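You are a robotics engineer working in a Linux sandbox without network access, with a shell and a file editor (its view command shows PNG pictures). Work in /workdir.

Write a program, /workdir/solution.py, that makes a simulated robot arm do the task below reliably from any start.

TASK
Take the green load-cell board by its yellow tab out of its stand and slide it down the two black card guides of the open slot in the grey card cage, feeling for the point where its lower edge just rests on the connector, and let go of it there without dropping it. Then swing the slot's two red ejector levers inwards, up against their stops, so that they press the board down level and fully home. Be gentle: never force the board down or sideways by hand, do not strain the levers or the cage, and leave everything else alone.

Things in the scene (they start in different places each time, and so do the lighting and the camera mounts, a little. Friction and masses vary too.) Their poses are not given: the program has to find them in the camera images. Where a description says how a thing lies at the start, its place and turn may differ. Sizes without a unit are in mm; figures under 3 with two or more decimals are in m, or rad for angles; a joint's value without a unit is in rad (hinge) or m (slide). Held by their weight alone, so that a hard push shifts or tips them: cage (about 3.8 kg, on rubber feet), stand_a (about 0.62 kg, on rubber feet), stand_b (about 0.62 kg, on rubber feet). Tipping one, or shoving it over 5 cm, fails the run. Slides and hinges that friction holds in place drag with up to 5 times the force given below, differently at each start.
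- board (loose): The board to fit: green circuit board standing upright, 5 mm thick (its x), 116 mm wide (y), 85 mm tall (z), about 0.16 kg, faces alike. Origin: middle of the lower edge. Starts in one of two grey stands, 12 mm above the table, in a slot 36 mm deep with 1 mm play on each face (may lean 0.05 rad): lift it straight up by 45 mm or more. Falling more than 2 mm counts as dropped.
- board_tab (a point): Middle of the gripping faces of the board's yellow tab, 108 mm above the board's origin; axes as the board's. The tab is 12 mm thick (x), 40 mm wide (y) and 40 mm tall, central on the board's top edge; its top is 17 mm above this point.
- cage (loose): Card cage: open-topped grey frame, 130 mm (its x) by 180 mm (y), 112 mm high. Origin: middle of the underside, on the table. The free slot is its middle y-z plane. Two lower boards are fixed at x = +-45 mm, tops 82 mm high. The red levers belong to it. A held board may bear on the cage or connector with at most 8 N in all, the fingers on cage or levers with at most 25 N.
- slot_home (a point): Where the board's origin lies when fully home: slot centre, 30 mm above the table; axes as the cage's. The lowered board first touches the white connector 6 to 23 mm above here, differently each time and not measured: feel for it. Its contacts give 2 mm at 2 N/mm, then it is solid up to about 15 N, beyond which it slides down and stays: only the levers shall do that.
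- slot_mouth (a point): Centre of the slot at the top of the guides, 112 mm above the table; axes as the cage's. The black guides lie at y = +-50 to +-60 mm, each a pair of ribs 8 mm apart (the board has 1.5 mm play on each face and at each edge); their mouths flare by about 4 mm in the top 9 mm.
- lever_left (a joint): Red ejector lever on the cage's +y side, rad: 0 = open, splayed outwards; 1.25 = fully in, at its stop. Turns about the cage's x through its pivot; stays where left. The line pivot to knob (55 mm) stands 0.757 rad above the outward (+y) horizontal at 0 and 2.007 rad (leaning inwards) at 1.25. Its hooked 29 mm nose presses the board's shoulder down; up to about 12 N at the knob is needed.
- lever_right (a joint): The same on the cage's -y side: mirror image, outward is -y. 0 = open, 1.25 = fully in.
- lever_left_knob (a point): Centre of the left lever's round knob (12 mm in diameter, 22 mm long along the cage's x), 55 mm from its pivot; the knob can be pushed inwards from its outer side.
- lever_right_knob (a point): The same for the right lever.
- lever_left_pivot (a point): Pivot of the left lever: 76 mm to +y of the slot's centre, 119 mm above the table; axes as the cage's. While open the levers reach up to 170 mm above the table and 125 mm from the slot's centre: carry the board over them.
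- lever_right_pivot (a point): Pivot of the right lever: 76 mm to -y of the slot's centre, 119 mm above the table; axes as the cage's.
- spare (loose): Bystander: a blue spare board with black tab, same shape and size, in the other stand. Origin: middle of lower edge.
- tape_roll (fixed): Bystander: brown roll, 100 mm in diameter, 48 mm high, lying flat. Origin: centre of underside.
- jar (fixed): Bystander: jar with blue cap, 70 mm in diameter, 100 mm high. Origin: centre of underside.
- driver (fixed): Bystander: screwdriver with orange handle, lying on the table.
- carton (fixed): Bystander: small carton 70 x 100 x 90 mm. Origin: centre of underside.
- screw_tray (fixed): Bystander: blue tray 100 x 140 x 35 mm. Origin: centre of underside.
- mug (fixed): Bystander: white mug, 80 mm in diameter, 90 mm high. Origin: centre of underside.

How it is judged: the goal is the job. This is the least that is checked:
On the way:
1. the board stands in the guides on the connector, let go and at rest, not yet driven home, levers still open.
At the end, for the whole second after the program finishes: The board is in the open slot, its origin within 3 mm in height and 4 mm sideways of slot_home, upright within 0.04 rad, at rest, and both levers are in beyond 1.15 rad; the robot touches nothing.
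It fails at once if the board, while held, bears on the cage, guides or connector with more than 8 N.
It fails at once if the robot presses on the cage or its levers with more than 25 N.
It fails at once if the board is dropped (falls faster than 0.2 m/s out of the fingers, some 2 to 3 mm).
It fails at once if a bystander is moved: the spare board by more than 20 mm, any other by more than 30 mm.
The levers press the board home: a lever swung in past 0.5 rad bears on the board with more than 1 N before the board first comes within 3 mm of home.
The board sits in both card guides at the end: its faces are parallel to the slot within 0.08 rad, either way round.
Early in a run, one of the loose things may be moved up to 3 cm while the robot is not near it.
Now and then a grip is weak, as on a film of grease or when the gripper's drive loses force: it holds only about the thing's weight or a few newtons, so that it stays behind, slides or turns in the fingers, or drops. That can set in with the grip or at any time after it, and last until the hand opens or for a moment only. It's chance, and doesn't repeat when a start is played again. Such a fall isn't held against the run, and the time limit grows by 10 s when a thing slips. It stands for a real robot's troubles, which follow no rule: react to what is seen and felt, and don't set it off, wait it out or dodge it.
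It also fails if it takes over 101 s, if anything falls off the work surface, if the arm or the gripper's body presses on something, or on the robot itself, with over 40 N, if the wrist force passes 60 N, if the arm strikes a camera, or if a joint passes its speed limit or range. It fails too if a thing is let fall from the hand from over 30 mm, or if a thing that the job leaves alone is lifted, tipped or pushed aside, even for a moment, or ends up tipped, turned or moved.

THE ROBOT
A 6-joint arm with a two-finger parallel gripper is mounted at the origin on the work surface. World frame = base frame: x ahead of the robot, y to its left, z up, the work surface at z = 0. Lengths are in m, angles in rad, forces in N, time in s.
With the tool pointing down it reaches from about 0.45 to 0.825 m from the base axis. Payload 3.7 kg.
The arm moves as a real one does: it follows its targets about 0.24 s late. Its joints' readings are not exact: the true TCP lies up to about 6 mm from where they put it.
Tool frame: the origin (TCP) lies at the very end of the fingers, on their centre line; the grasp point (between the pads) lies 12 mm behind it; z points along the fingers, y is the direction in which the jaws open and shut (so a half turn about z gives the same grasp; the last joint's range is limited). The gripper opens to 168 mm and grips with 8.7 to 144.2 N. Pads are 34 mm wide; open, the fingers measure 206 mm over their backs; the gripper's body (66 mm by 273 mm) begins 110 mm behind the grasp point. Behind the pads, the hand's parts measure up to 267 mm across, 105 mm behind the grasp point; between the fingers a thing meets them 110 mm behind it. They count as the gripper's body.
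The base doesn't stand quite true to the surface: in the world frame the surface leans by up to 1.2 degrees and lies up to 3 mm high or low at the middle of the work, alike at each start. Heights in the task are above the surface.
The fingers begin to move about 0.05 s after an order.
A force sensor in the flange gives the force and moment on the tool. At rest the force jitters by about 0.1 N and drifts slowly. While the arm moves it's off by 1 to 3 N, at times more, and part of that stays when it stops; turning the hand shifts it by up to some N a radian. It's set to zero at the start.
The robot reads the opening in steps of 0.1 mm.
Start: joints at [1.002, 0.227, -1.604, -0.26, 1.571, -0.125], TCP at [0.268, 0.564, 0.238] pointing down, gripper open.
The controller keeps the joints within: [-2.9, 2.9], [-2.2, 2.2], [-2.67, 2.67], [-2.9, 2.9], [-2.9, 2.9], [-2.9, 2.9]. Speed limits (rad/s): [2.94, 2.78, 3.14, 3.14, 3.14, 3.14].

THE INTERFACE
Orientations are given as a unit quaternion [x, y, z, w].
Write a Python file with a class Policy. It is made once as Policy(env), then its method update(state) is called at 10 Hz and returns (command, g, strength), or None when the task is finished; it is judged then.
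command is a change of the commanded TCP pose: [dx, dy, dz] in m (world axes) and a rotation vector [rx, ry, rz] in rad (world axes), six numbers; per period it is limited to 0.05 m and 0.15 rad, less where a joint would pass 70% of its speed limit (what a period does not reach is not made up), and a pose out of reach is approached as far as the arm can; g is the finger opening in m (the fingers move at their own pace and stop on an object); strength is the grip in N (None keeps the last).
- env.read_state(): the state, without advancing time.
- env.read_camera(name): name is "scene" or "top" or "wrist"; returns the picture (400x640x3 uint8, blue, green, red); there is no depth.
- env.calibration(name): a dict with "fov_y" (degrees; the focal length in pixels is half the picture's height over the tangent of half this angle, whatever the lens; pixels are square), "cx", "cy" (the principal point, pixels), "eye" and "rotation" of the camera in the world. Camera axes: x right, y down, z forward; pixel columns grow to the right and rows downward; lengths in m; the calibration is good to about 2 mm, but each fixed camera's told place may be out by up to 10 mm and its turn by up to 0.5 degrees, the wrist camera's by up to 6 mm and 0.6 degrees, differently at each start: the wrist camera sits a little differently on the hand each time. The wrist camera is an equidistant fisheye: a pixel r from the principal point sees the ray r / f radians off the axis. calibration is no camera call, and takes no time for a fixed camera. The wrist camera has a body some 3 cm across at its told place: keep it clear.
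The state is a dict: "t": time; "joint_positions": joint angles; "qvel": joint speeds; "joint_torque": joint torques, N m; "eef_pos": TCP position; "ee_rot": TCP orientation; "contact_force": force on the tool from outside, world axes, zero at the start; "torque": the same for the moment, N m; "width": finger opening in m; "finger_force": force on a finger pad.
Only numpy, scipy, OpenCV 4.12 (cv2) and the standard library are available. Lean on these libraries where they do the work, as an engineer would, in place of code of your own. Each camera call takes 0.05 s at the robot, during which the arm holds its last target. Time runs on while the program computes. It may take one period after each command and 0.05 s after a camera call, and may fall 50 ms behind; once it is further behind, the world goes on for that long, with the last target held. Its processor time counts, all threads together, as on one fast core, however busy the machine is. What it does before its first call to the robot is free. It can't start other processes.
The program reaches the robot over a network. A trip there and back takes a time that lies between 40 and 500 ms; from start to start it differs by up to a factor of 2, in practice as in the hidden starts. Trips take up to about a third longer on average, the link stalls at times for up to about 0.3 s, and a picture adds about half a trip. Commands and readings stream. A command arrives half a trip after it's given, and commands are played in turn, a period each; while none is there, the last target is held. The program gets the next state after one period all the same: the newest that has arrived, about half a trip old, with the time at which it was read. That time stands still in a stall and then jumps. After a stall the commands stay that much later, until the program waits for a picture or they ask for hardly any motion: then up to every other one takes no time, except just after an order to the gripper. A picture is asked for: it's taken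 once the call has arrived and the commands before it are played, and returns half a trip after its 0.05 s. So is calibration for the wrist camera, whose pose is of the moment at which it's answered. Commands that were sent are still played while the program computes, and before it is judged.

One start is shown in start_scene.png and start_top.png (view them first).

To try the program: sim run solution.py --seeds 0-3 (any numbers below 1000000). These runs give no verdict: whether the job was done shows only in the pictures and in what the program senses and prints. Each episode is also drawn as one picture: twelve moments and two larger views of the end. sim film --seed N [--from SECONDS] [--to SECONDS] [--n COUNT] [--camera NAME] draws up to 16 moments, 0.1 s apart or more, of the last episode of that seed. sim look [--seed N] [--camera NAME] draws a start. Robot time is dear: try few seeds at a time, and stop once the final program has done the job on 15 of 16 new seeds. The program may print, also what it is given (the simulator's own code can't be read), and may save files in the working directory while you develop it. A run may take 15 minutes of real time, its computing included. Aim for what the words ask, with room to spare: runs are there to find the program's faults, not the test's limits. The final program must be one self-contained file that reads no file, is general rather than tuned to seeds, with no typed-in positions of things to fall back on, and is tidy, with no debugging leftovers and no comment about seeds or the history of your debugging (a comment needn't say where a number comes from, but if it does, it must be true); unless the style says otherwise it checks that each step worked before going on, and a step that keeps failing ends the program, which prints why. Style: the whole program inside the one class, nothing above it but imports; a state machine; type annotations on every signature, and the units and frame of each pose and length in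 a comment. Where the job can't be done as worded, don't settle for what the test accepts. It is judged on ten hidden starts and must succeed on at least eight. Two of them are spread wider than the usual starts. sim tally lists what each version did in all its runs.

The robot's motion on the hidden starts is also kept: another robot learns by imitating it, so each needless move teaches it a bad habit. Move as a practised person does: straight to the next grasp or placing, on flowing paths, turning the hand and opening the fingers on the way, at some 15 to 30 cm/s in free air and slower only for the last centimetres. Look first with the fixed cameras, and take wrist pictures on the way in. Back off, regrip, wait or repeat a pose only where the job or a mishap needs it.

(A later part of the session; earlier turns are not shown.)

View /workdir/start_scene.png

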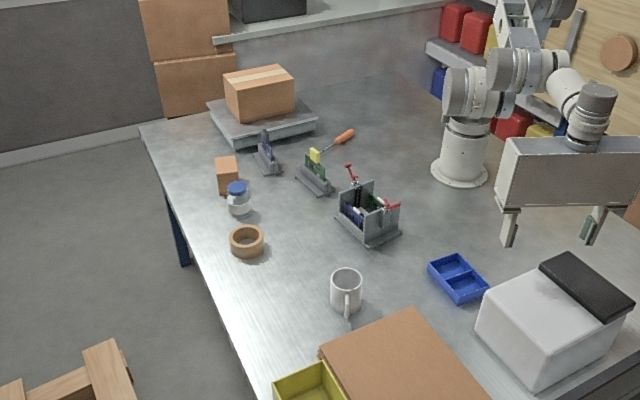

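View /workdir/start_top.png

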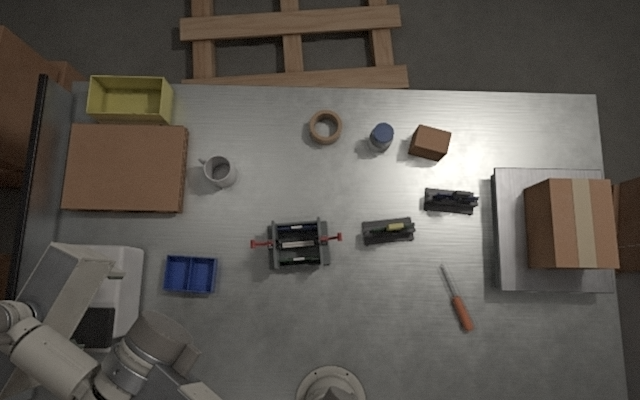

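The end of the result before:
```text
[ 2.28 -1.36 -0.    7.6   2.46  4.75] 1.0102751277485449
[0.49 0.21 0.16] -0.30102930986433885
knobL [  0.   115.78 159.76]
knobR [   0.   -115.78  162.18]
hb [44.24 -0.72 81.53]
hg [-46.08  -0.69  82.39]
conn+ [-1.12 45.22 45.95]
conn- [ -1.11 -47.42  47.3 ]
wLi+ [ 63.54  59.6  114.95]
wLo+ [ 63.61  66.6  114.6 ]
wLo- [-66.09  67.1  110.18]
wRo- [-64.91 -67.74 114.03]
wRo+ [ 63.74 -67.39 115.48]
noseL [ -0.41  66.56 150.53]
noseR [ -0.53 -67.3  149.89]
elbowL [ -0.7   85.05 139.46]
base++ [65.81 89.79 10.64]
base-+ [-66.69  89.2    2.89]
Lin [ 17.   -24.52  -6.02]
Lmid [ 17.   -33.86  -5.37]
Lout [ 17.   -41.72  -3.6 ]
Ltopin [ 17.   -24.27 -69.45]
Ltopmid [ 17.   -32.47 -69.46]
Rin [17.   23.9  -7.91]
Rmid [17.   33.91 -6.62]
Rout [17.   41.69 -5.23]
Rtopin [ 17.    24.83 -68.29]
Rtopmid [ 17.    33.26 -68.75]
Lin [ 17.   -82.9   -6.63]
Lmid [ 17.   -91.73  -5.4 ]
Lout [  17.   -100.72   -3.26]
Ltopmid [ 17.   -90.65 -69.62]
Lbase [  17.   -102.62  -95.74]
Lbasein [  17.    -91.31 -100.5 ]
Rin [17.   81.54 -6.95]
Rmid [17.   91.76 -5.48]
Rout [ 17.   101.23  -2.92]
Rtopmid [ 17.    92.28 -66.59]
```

```bash
cd /workdir; cat > ef.py <<'E'
import pickle,cv2,numpy as np
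from scipy.spatial.transform import Rotation as R
from scipy.optimize import least_squares
np.set_printoptions(precision=2,suppress=True,linewidth=200)
MT=np.array([0.08673,-0.02091,-0.22038]);MR=R.from_quat([-0.09116,-0.09223,0.70093,0.70134])
def proj(c,X,fish=True):
    f=200/np.tan(np.radians(c['fov_y'])/2);C=np.array([c['cx'],c['cy']])
    if not fish: return C+X[...,:2]/X[...,2:]*f
    r=np.hypot(X[...,0],X[...,1]);return C+X[...,:2]*(f*np.arctan2(r,X[...,2])/r)[...,None]
def box_samples(B,eye,step=4):
    "B (n,2,3) lo/hi in mm -> idx,u,axis,silhouette"
    out=[]
    for i,(lo,hi) in enumerate(B):
        for a in range(3):
            b,c=(a+1)%3,(a+2)%3
            n=max(1,int((hi[a]-lo[a])/step))
            m=min(.5,1.5/(hi[a]-lo[a]))
            for sb in (0,1):
                for sc in (0,1):
                    fb=eye[b]>hi[b] if sb else eye[b]<lo[b]; fc=eye[c]>hi[c] if sc else eye[c]<lo[c]
                    if not(fb or fc): continue
                    for t in m+(1-2*m)*(np.arange(n)+.5)/n:
                        u=np.zeros(3);u[a]=t;u[b]=sb;u[c]=sc
                        out.append((i,*u,*np.eye(3)[a],fb!=fc,a*4+sb*2+sc))
    return np.array(out)
def hidden(X,eye,B):
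    d=(eye-X)[:,None];t0=(B[:,0]+.2-X[:,None])/d;t1=(B[:,1]-.2-X[:,None])/d
    a=np.minimum(t0,t1).max(2);b=np.maximum(t0,t1).min(2)
    return ((a<b)&(b>0)&(a<1)).any(1)
def find(im,uv,n,rad):
    s=np.arange(-rad-1,rad+1.01,.5);t=np.stack([-n[:,1],n[:,0]],1)
    pr=0
    for k in (-1,0,1):
        m=(uv[:,None]+s[None,:,None]*n[:,None]+k*t[:,None]).astype(np.float32)
        pr=pr+cv2.remap(im,m,None,cv2.INTER_CUBIC)/3
    g=np.linalg.norm(pr[:,2:]-pr[:,:-2],axis=2)/3**.5;s=s[1:-1]
    pk=(g[:,1:-1]>=g[:,2:])&(g[:,1:-1]>g[:,:-2])
    sc=pk*g[:,1:-1]*np.exp(-.5*(s[1:-1]/(rad*.6))**2);j=sc.argmax(1)+1;i=np.arange(len(j))
    a,b,c=g[i,j-1],g[i,j],g[i,j+1]
    return s[j]+.25*(a-c)/np.minimum(a-2*b+c,-1e-6),b*(sc.max(1)>0)
def bx(x0,x1,y0,y1,z0,z1): return np.sort(np.array([[x0,y0,z0],[x1,y1,z1]],float),0)
def hand_occ(w):
    return np.array([bx(-19,19,s*(w/2-1),s*(w/2+20),-120,1) for s in(1,-1)]+[bx(-36,36,-140,140,-200,-115)])
E
cat > cal1.py <<'E'
from ef import *
P,L=pickle.load(open('d/s0.pkl','rb'))
W=[p for p in P if p['n']=='wrist'][1:]
S0=dict(wx=65,wi=60,wo=67,hx=3.5,hy=13,hz=82,hb=76,cx=7,cy=46,cz=45,bx=2.5,bz=80,basey=90,basez=10,basex=65,kr=6)
def cage(S):
    B=[]
    for s in (1,-1):
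        B+=[bx(-S['wx'],S['wx'],s*S['wi'],s*S['wo'],10,112),bx(s*45-S['hx'],s*45+S['hx'],-S['hy'],S['hy'],S['hb'],S['hz']),bx(s*45-S['bx'],s*45+S['bx'],-58,58,12,S['bz']),
            bx(-11,11,s*116-S['kr'],s*116+S['kr'],156.8-S['kr'],156.8+S['kr']),bx(-13,13,s*50,s*60,12,112),bx(-13,13,s*67,s*82,60,125),bx(-4,4,s*64,s*110,130,152)]
    return np.array(B+[bx(-S['cx'],S['cx'],-S['cy'],S['cy'],12,S['cz']),bx(-S['basex'],S['basex'],-S['basey'],S['basey'],2,S['basez'])])
USE=[0,1,2,3,7,8,9,10,14]
V=[0,1,2,3,4,5,6,9];K=list(S0)
x=np.r_[[S0[k] for k in K],np.zeros(6*len(V))].astype(float);x0=x.copy()
Rc=R.from_euler('z',-.30103)*R.from_euler('x',-.01);
mt=MT*1e3+[2.28,-1.36,0];mr=MR*R.from_rotvec([.0076,.0025,.0047])
import tri
Tc=np.r_[tri.m[:2]*1e3,161]-Rc.apply([0,0,156.8])
def pose(x,j):
    st=W[V[j]]['st'];r=R.from_quat(st['ee_rot']);d=x[len(K)+6*j:][:6]
    rc=Rc*R.from_rotvec(d[3:]/1e3);tc=Tc+d[:3]+Rc.apply([0,0,100])-rc.apply([0,0,100])
    rt=r.inv()*rc;tt=r.inv().apply(tc-st['eef_pos']*1e3)
    return mr.inv()*rt,mr.inv().apply(tt-mt),rt,tt
for rad in (4,3,3,2,2,1.5,1.5):
    M=[];B=cage(dict(zip(K,x)));vis=[]
    for j,v in enumerate(V):
        r,t,rt,tt=pose(x,j);eye=-r.inv().apply(t);s=box_samples(B,eye,2.5)
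        s=s[np.isin(s[:,0],USE)&~np.isin(s[:,0],(3,10))]
        for i in (3,10):
            d=eye-B[i].mean(0);n=np.array([0,-d[2],d[1]])/np.hypot(d[1],d[2])
            s=np.vstack([s]+[[i,u,.5+sg*n[1]/2,.5+sg*n[2]/2,1,0,0,1,0] for u in np.linspace(.1,.9,8) for sg in(1,-1)])
        i=s[:,0].astype(int);X=B[i,0]+s[:,1:4]*(B[i,1]-B[i,0])
        ok=~hidden(X,eye,np.delete(B,(3,10),0))&~hidden(rt.apply(X)+tt,mt,hand_occ(W[v]['st']['width']*1e3))&(X[:,2]>30)&((s[:,7]>0)|(i%7==0))&~((i%7==0)&(i<14)&(abs(X[:,0])<15))
        uv=proj(W[v]['c'],r.apply(X)+t);d=proj(W[v]['c'],r.apply(X+s[:,4:7])+t)-uv;ln=np.linalg.norm(d,axis=1);n=np.stack([-d[:,1],d[:,0]],1)/ln[:,None]
        ok&=(uv[:,1]>5)&(ln>.3)
        s,uv,n=s[ok],uv[ok],n[ok]
        o,g=find(W[v]['im'].astype(np.float32),uv,n,rad);ok=g>6
        M.append((s[ok],(uv+o[:,None]*n)[ok],n[ok],np.minimum(g[ok]/25,1)))
        if rad==1.5:
            c0=np.maximum((uv.mean(0)-[120,130]).astype(int),0);im=cv2.resize(W[v]['im'][c0[1]:c0[1]+260,c0[0]:c0[0]+240],None,fx=3,fy=3,interpolation=cv2.INTER_CUBIC)
            for p,oo,k in zip(uv,o,ok): cv2.circle(im,tuple((((p-c0)+.5)*3-.5).round().astype(int)),1,(0,255,0) if k and abs(oo)<.5 else (255,0,255),-1)
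            vis.append(im)
    def res(x):
        B=cage(dict(zip(K,x)));o=[(x-x0)[:len(K)]/(.1 if rad>2 else 1)]
        for j,(s,q,n,w) in enumerate(M):
            r,t,_,_=pose(x,j);i=s[:,0].astype(int);X=B[i,0]+s[:,1:4]*(B[i,1]-B[i,0])
            o+=[((proj(W[0]['c'],r.apply(X)+t)-q)*n).sum(1)*w/.3,x[len(K)+6*j:][:6]/[5,5,5,5,5,5]]
        return np.concatenate(o)
    r=least_squares(res,x,loss='cauchy',max_nfev=15);x=r.x;print(rad,np.median(abs(r.fun))*.3)
print({k:round(float(v),2) for k,v in zip(K,x)});print(x[len(K):].reshape(-1,6))
cv2.imwrite('d/v0.png',np.vstack([np.hstack([vis[0],vis[2],vis[3]]),np.hstack([vis[4],vis[6],vis[7]])]))
E
python3 cal1.py | tail -16
```

View /workdir/d/v0.png

```text
4 0.18473350965953592
3 0.16477121286880386
3 0.16482758603837425
2 0.15618979474233638
2 0.15516682242005822
1.5 0.14848606802038009
1.5 0.14834555209185368
{'wx': 64.18, 'wi': 59.59, 'wo': 67.14, 'hx': 3.76, 'hy': 15.48, 'hz': 81.39, 'hb': 81.39, 'cx': 7.61, 'cy': 46.32, 'cz': 45.52, 'bx': 2.14, 'bz': 78.43, 'basey': 90.0, 'basez': 10.0, 'basex': 65.0, 'kr': 5.59}
[[ -3.82   0.57   8.51  21.69 -62.42   2.09]
 [ -1.86   0.4   -2.34   3.55   1.1    3.1 ]
 [ -1.13   0.14  -1.13   4.77   7.37   2.85]
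 [ -1.3    0.49  -1.19   6.02   8.92   2.52]
 [  0.2    0.55  -0.22  11.38   4.56   1.01]
 [  0.02   0.8   -2.03   2.5   -0.19  -3.93]
 [ -1.5    0.3   -1.78   1.55   5.03  -0.46]
 [  0.13   1.32  -2.01  11.78  14.81   1.36]]
```

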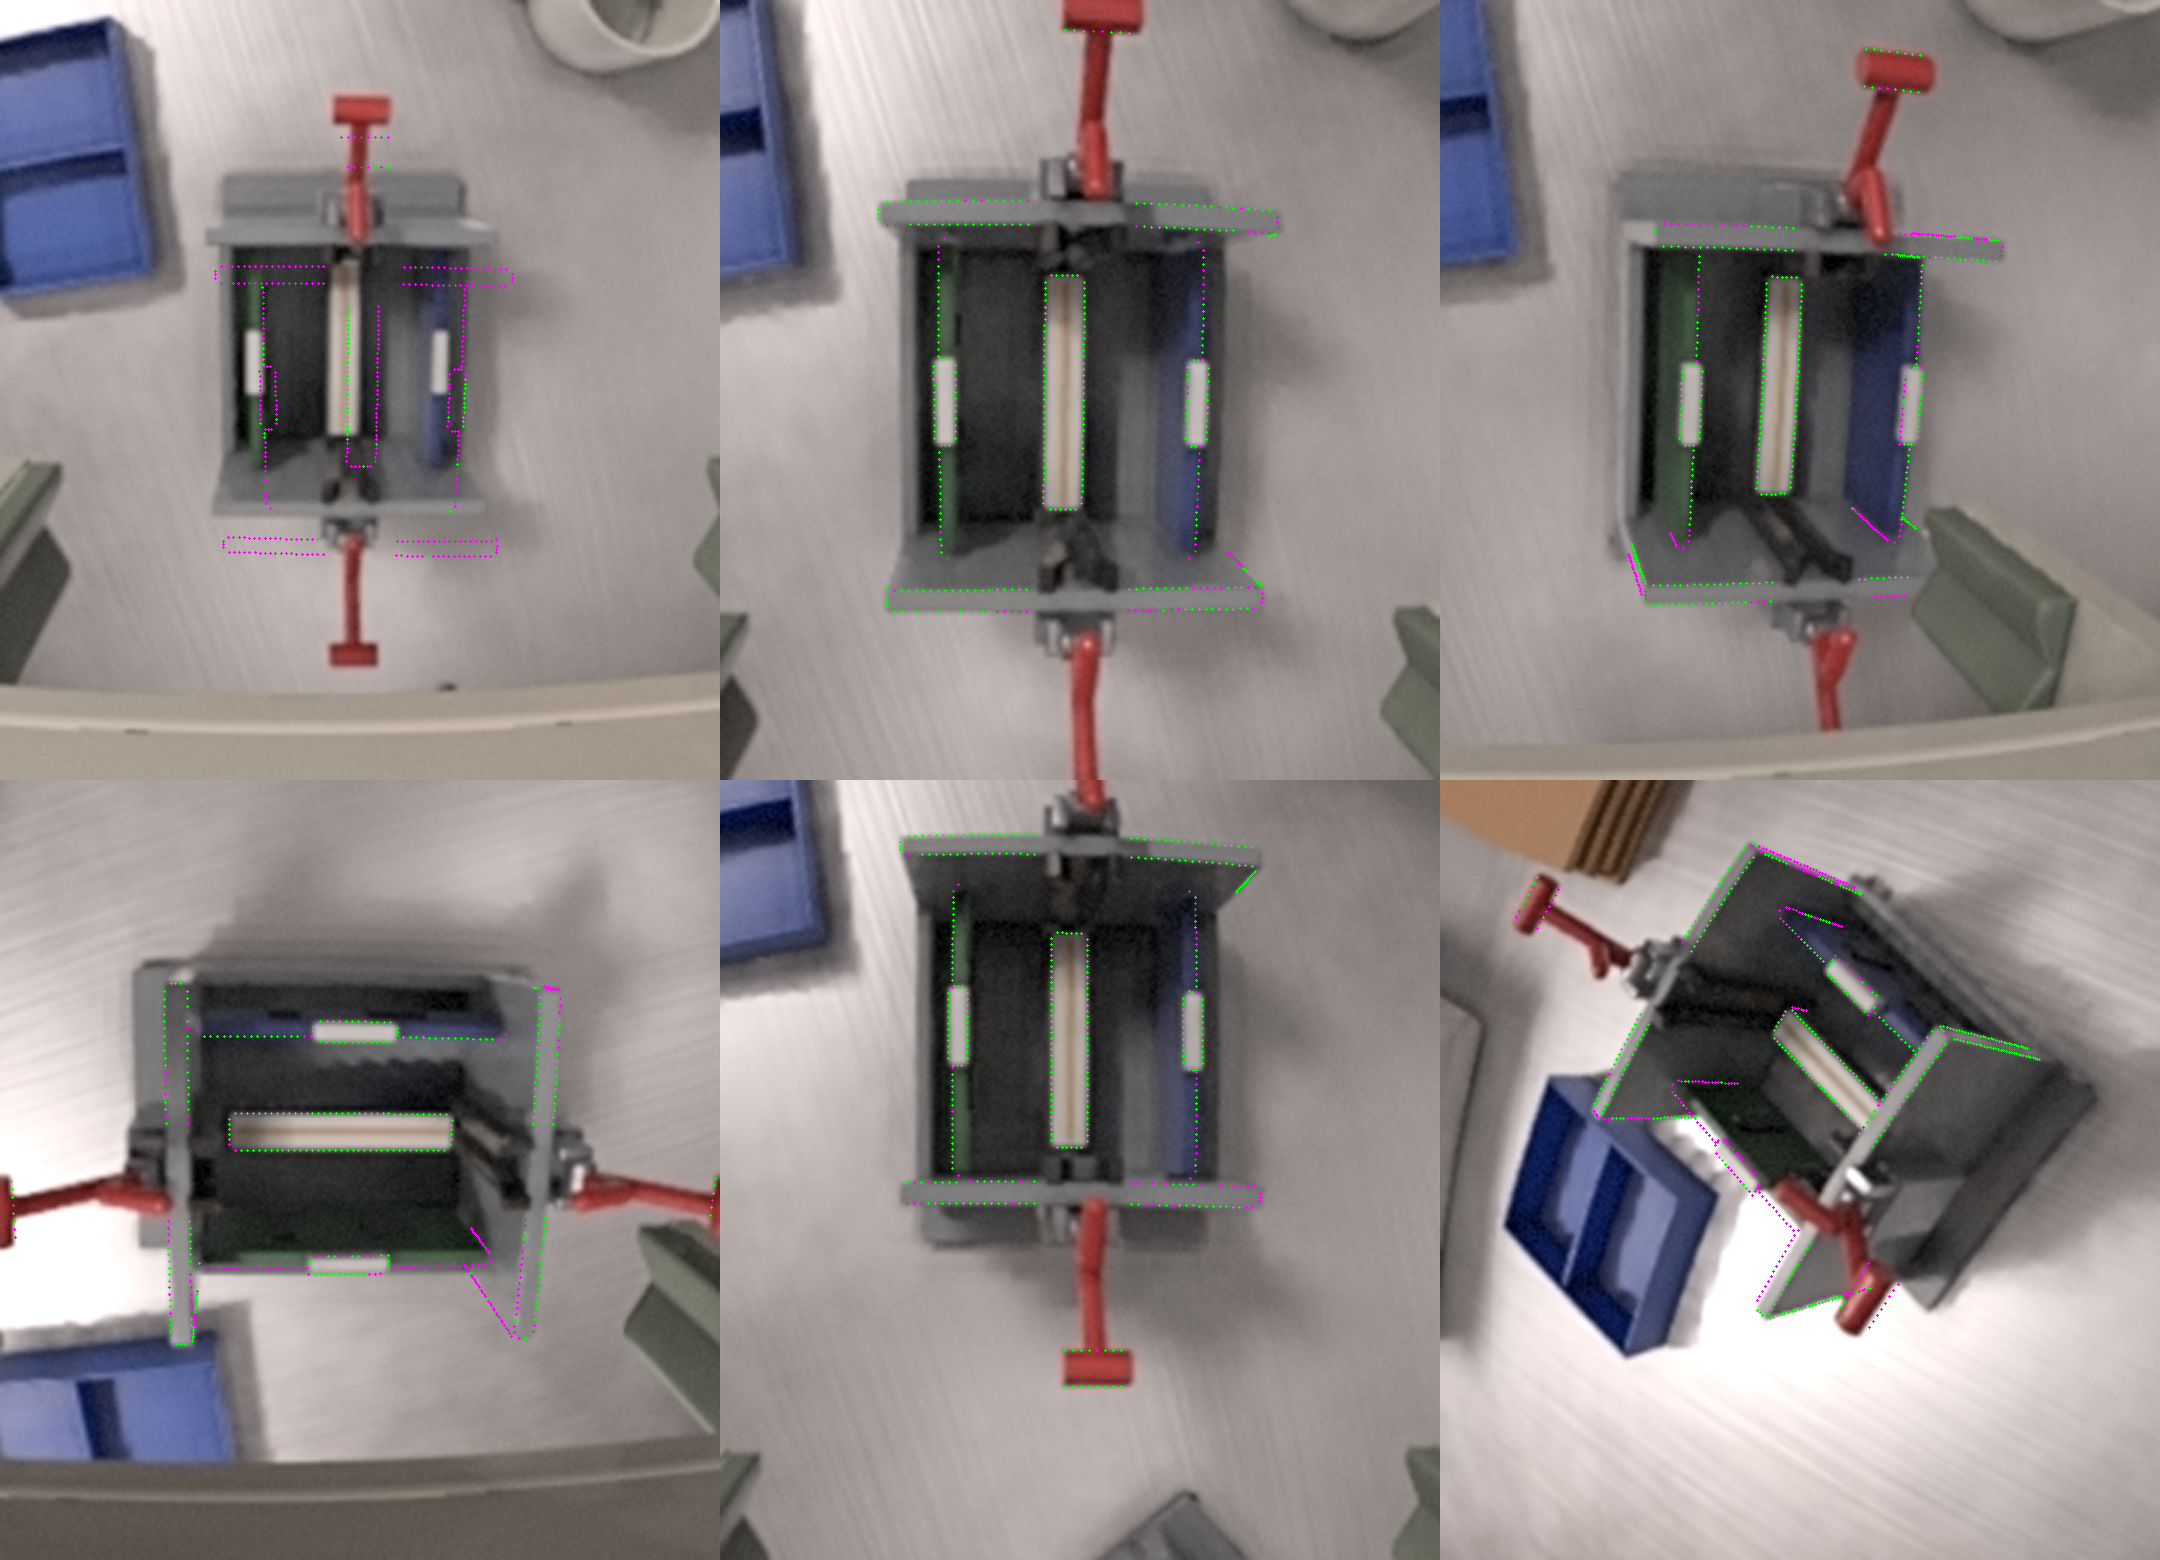

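```bash
cd /workdir; sed -i 's/V=\[0,1,2,3,4,5,6,9\]/V=[1,2,3,4,5,6,9]/; s/W\[v\]\[.im.\].astype(np.float32),uv/lin(W[v]["im"]),uv/; s/^cv2.imwrite.*//' cal1.py; sed -i '1a import sys\nG=float(sys.argv[1])\ndef lin(im): return ((im/160.)**G*160/G).astype(np.float32)' cal1.py
for g in 1 1.6 2.2; do python3 cal1.py $g | tail -9; done
python3 - <<'E'
import pickle,numpy as np
np.set_printoptions(linewidth=200)
P,L=pickle.load(open('/workdir/d/s0.pkl','rb'))
W=[p for p in P if p['n']=='wrist'][1:]
print(W[2]['im'][120:135,336:362].mean((0,2)).round())
print(W[2]['im'][10:36,352:356].mean((1)).round().T)
print(W[2]['im'][205:232,295:305].mean((1,2)).round().T)
E
```

```text
1.5 0.1437855950953866
{'wx': 64.15, 'wi': 59.59, 'wo': 67.14, 'hx': 3.77, 'hy': 15.44, 'hz': 81.77, 'hb': 81.77, 'cx': 7.61, 'cy': 46.26, 'cz': 46.01, 'bx': 1.9, 'bz': 79.65, 'basey': 90.0, 'basez': 10.0, 'basex': 65.0, 'kr': 5.59}
[[-1.9   0.41 -2.5   3.89  0.55  3.41]
 [-1.19  0.16 -1.12  5.53  7.27  2.95]
 [-1.33  0.52 -1.32  6.87 10.99  3.19]
 [ 0.18  0.58 -0.18 11.95  2.36  1.09]
 [ 0.11  0.78 -2.05  3.36 -1.43 -3.97]
 [-1.58  0.31 -1.78  0.84  4.33 -0.81]
 [ 0.3   1.04 -1.72  9.69 14.21  0.86]]
1.5 0.12134677864807564
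{'wx': 64.23, 'wi': 59.77, 'wo': 67.13, 'hx': 3.4, 'hy': 15.22, 'hz': 81.92, 'hb': 81.92, 'cx': 7.23, 'cy': 46.04, 'cz': 45.71, 'bx': 1.8, 'bz': 79.92, 'basey': 90.0, 'basez': 10.0, 'basex': 65.0, 'kr': 5.71}
[[-1.87  0.42 -2.72  3.51  1.03  3.34]
 [-1.1   0.13 -1.22  5.59  9.23  2.33]
 [-1.32  0.51 -1.28  8.14  8.99  3.08]
 [ 0.04  0.61 -0.38  7.56  0.7   2.1 ]
 [-0.1   0.73 -2.36  2.66  0.7  -1.69]
 [-1.46  0.3  -1.96  3.02  6.06 -1.64]
 [ 0.04  1.19 -1.74  8.87 13.56  1.81]]
1.5 0.1045243944003353
{'wx': 64.44, 'wi': 59.93, 'wo': 67.12, 'hx': 3.14, 'hy': 15.06, 'hz': 81.61, 'hb': 81.61, 'cx': 6.99, 'cy': 45.94, 'cz': 44.88, 'bx': 2.1, 'bz': 79.98, 'basey': 90.0, 'basez': 10.0, 'basex': 65.0, 'kr': 5.8}
[[-1.84  0.41 -2.59  1.96  0.98  4.24]
 [-0.97  0.06 -1.33  3.52 10.64  1.86]
 [-1.19  0.42 -1.6   5.9   5.75  2.8 ]
 [-0.06  0.65 -0.42  5.91  2.39  2.4 ]
 [-0.34  0.7  -2.57  1.08  4.12 -0.09]
 [-1.39  0.32 -2.11  5.19  5.52 -2.11]
 [-0.33  1.86 -2.43 13.16 14.56  2.55]]
[ 48.  44.  40.  38.  37.  46.  86. 129. 147. 148. 144. 137. 122. 114. 125. 139. 143. 141. 121.  84.  47.  42.  46.  48.  50.  51.]
[[163. 163. 161. 162. 161. 158. 141. 100.  67.  65.  68.  68.  67.  65.  62.  62.  45.  28.  19.  42. 100. 148. 158. 155. 151. 148.]
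 [165. 165. 163. 164. 163. 160. 143. 102.  69.  67.  69.  70.  68.  67.  64.  64.  46.  29.  20.  42. 102. 150. 160. 157. 153. 150.]
 [174. 174. 173. 176. 181. 188. 188. 166. 151. 162. 170. 172. 168. 164. 156. 152. 130. 104.  86.  96. 142. 180. 184. 179. 174. 172.]]
[101. 104. 105. 105. 106. 106. 106. 105. 107. 107. 109. 118. 132. 134. 134. 133. 133. 130. 134. 157. 170. 172. 172. 172. 171. 172. 172.]
```

```bash
cd /workdir; cat > cal2.py <<'E'
from ef import *
def lin(im): return ((im/160.)**2.2*160/2.2).astype(np.float32)
P,L=pickle.load(open('d/s0.pkl','rb'))
W=[p for p in P if p['n']=='wrist'][1:]
S0=dict(bx=33,by=72,bz0=3,bz1=12,jx=14,jy=70,jz=48,tx=6,ty=20,lean=0,dy=0)
def cage(S):
    return np.array([bx(-S['bx'],S['bx'],-S['by'],S['by'],S['bz0'],S['bz1']),bx(-S['jx'],S['jx'],-S['jy'],S['jy'],12,S['jz']),bx(-2.5,2.5,S['dy']-58,S['dy']+58,12,97),bx(-S['tx'],S['tx'],S['dy']-S['ty'],S['dy']+S['ty'],97,137)])
def pts(S,s):
    B=cage(S);i=s[:,0].astype(int);X=B[i,0]+s[:,1:4]*(B[i,1]-B[i,0]);X[:,0]+=(i>1)*(X[:,2]-30)*S['lean']/100;return X
V=[4,5,7,8,9,10,11];K=list(S0)
x=np.r_[[S0[k] for k in K],np.zeros(6*len(V)+6)].astype(float);x0=x.copy()
mt=MT*1e3+[2.28,-1.36,0];mr=MR*R.from_rotvec([.0076,.0025,.0047])
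def ray(v,u):
    c=W[v]['c'];f=200/np.tan(np.radians(c['fov_y'])/2);d=np.array(u)-[c['cx'],c['cy']];a=np.linalg.norm(d)/f;r=R.from_quat(W[v]['st']['ee_rot'])
    return W[v]['st']['eef_pos']*1e3+r.apply(mt),(r*mr).apply(np.r_[d/np.linalg.norm(d)*np.sin(a),np.cos(a)])
def on(v,u,z): e,d=ray(v,u);return e+d*(z-e[2])/d[2]
A=on(10,(290+(1138-640)/4-.4,80+237/4-.4),141);B=on(10,(290+(1128-640)/4-.4,80+421/4-.4),141);print(A,B,np.linalg.norm(A-B))
Rc=R.from_euler('z',np.arctan2(*(A-B)[1::-1])-np.pi/2)*R.from_euler('x',-.005);Tc=(A+B)/2-Rc.apply([0,0,137])
def pose(x,j):
    st=W[V[j]]['st'];r=R.from_quat(st['ee_rot']);d=x[len(K)+6*j:][:6]+x[-6:]
    rc=Rc*R.from_rotvec(d[3:]/1e3);tc=Tc+d[:3]+Rc.apply([0,0,100])-rc.apply([0,0,100])
    rt=r.inv()*rc;tt=r.inv().apply(tc-st['eef_pos']*1e3)
    return mr.inv()*rt,mr.inv().apply(tt-mt),rt,tt
for rad in (5,4,3,3,2,2,1.5,1.5):
    M=[];S=dict(zip(K,x));B=cage(S);vis=[]
    for j,v in enumerate(V):
        r,t,rt,tt=pose(x,j);eye=-r.inv().apply(t);s=box_samples(B,eye,2.5)
        X=pts(S,s)
        ok=~hidden(pts({**S,'lean':0},s),eye,B)&~hidden(rt.apply(X)+tt,mt,hand_occ(W[v]['st']['width']*1e3))&((s[:,7]>0)|(s[:,0]<2))
        uv=proj(W[v]['c'],r.apply(X)+t);d=proj(W[v]['c'],r.apply(X+s[:,4:7])+t)-uv;ln=np.linalg.norm(d,axis=1);n=np.stack([-d[:,1],d[:,0]],1)/ln[:,None]
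        ok&=(uv[:,1]>5)&(ln>.3)&(uv[:,0]<635)
        s,uv,n=s[ok],uv[ok],n[ok]
        o,g=find(lin(W[v]['im']),uv,n,rad);ok=g>3
        M.append((s[ok],(uv+o[:,None]*n)[ok],n[ok],np.minimum(g[ok]/12,1)))
        if rad==1.5:
            c0=np.clip((uv.mean(0)-[75,80]).astype(int),0,[490,240]);im=cv2.resize(W[v]['im'][c0[1]:c0[1]+160,c0[0]:c0[0]+150],None,fx=4,fy=4,interpolation=cv2.INTER_CUBIC)
            for p,oo,k in zip(uv,o,ok): cv2.circle(im,tuple((((p-c0)+.5)*4-.5).round().astype(int)),1,(0,255,0) if k and abs(oo)<.5 else (255,0,255),-1)
            vis.append(im)
    def res(x):
        o=[(x-x0)[:len(K)]/3]
        for j,(s,q,n,w) in enumerate(M):
            r,t,_,_=pose(x,j);X=pts(dict(zip(K,x)),s)
            o+=[((proj(W[0]['c'],r.apply(X)+t)-q)*n).sum(1)*w/.3,x[len(K)+6*j:][:6]/[1,1,1,2,2,2]]
        return np.concatenate(o)
    r=least_squares(res,x,loss='cauchy' if rad<3 else 'soft_l1',max_nfev=15);x=r.x;print(rad,np.median(abs(r.fun))*.3)
print({k:round(float(v),2) for k,v in zip(K,x)});print(x[len(K):].reshape(-1,6))
cv2.imwrite('d/v0.png',np.vstack([np.hstack(vis[1:4]),np.hstack(vis[4:7])]))
E
python3 cal2.py
```

View /workdir/d/v0.png

```text
[482.45 -80.64 141.  ] [ 500.13 -116.97  141.  ] 40.408467175556545
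5 0.23590606646080753
4 0.202809625416166
3 0.18949245770338635
3 0.18493687397513606
2 0.1716804728511877
2 0.1662385978127533
1.5 0.1610356824788941
1.5 0.15712900898853482
{'bx': 35.77, 'by': 75.82, 'bz0': 1.61, 'bz1': 11.45, 'jx': 13.45, 'jy': 75.56, 'jz': 47.55, 'tx': 5.76, 'ty': 20.34, 'lean': -0.49, 'dy': -0.32}
[[ -0.82  -4.07   0.73  12.49 -18.95  -0.49]
 [ -1.95  -4.36  -0.65  10.86 -21.94  -1.25]
 [  0.83  -1.08  -1.62 -10.02  14.72   0.59]
 [  1.17  -0.28  -0.7    0.42  13.33  -0.05]
 [ -0.33   0.56   1.19  -1.19  -7.29   2.61]
 [  1.3    1.1    0.08  -0.54  16.98  -1.39]
 [ -0.3    0.31   0.37   4.93   0.11   1.08]
 [ -0.29  -1.48  -5.98  -2.19  11.7  -24.27]]
```

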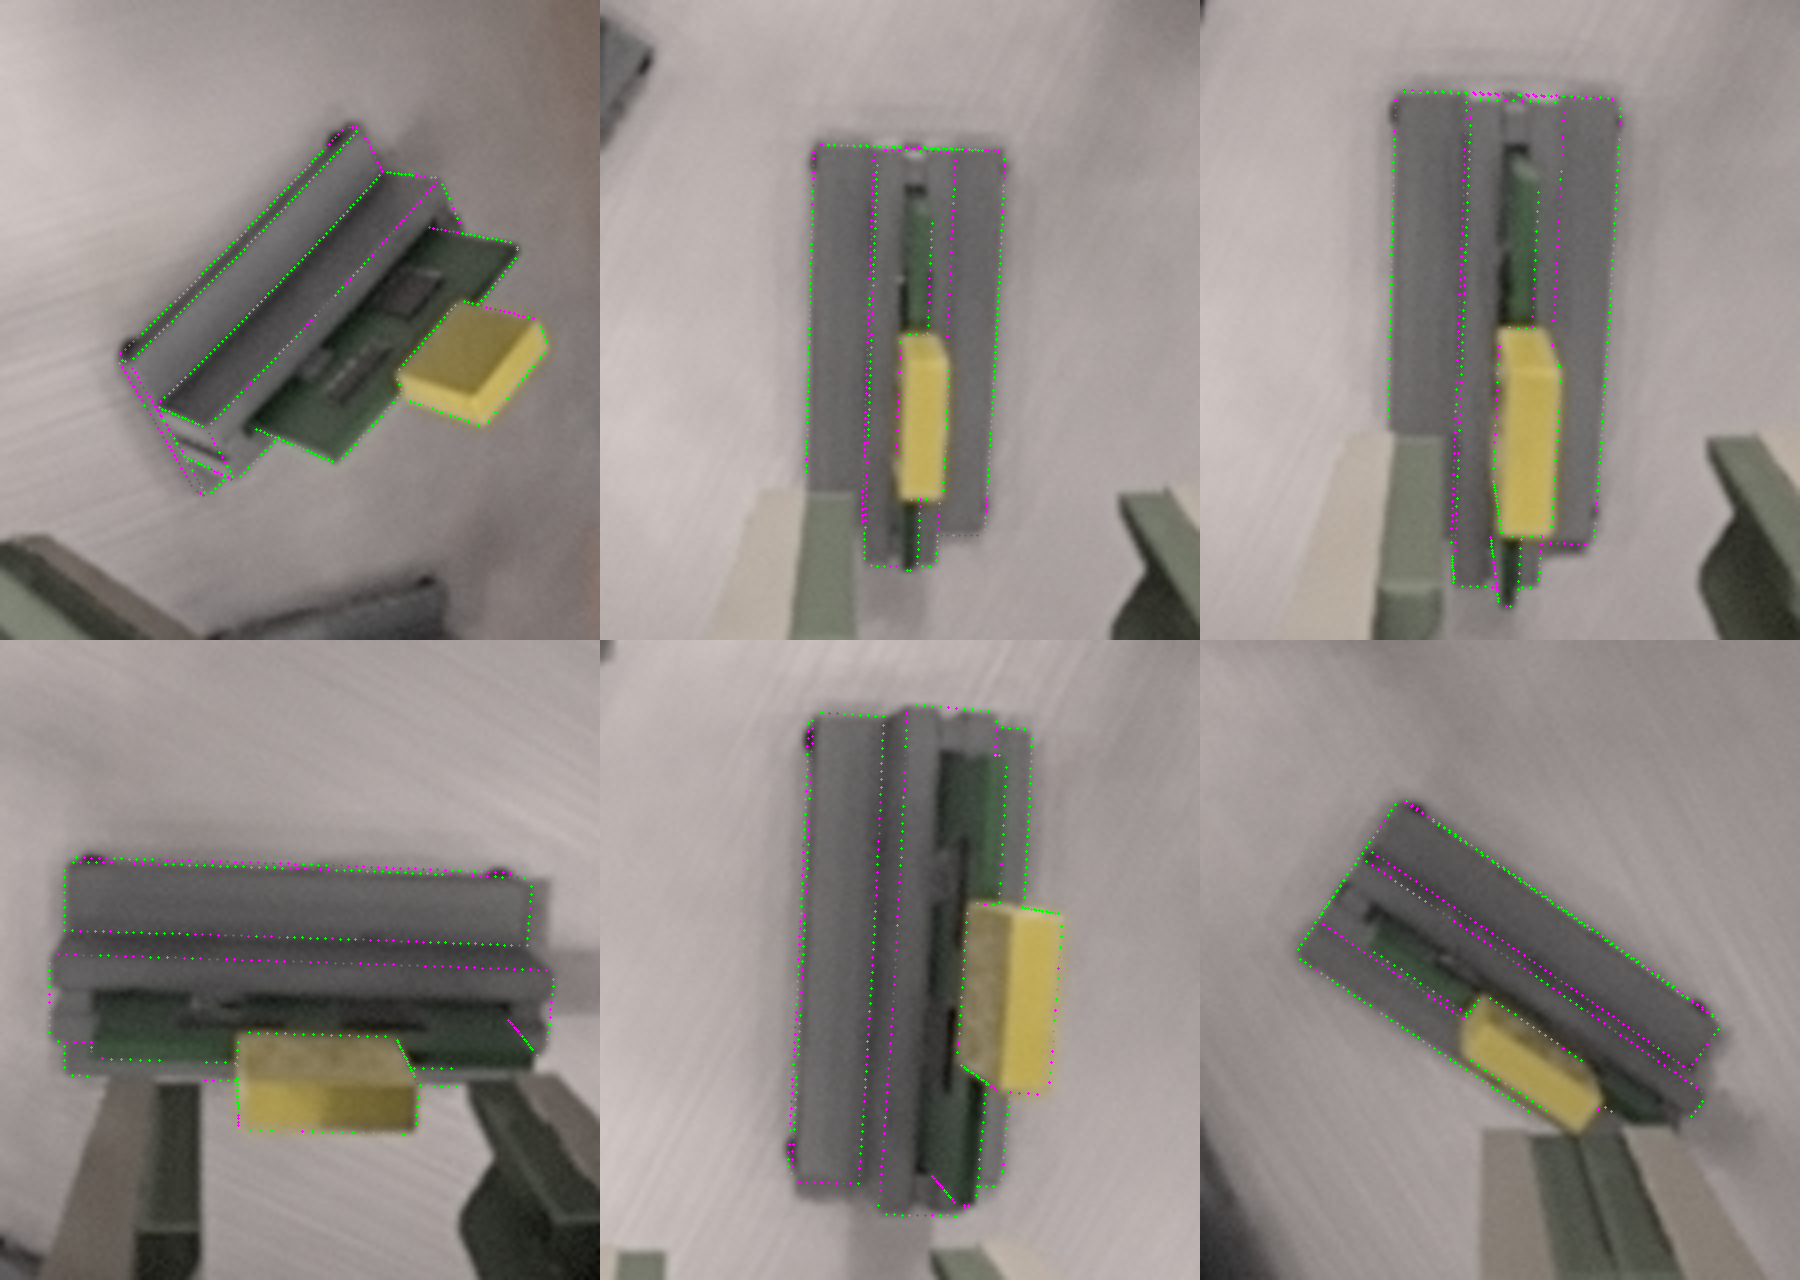

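```bash
cd /workdir; cat > fk.py <<'E'
from ef import *
P,L=pickle.load(open('d/s0.pkl','rb'))
Q=np.array([l[0]['joint_positions'] for l in L]);X=np.array([l[0]['eef_pos'] for l in L]);RR=R.from_quat([l[0]['ee_rot'] for l in L])
def fk(q,a,sg=(1,-1,1)):
    q=np.atleast_2d(q);ez=lambda t:R.from_rotvec(np.outer(t,[0,0,1]));ey=lambda t:R.from_rotvec(np.outer(t,[0,1,0]))
    r=ez(q[:,0]);p=r.apply([0,a[0],a[1]]);r=r*ey(q[:,1]);p=p+r.apply([0,0,a[2]]);r=r*ey(-q[:,2]);p=p+r.apply([0,0,a[3]])
    r=r*ey(q[:,3]);p=p+r.apply([0,0,a[4]]);return p,r
print(Q.min(0),Q.max(0))
p,r=fk(Q,[0]*5)
for i in (0,100,200): print(Q[i],(r[i].inv()*RR[i]).as_matrix().ravel())
def f(a):
    p,r=fk(Q,a);return (p+RR.apply([0,0,a[5]])-X).ravel()
s=least_squares(f,np.ones(6)*.1);print(s.x*1e3,abs(s.fun).max()*1e3)
E
python3 fk.py
```

```text
[-0.51 -0.29 -2.19 -0.48  1.57 -2.55] [ 1.    0.23 -1.6  -0.09  1.57  0.59]
[ 1.    0.23 -1.6  -0.26  1.57 -0.13] [-0.    0.    1.    0.12 -0.99  0.    0.99  0.12  0.  ]
[ 0.28  0.06 -1.92 -0.41  1.57  0.57] [-0.   -0.    1.   -0.54 -0.84 -0.    0.84 -0.54  0.  ]
[-0.34 -0.07 -2.12 -0.48  1.57 -0.81] [-0.    0.    1.    0.72 -0.69  0.    0.69  0.72  0.  ]
[ 78.   309.58 334.6  325.74 230.16 313.39] 2.3268964532974223e-07
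```

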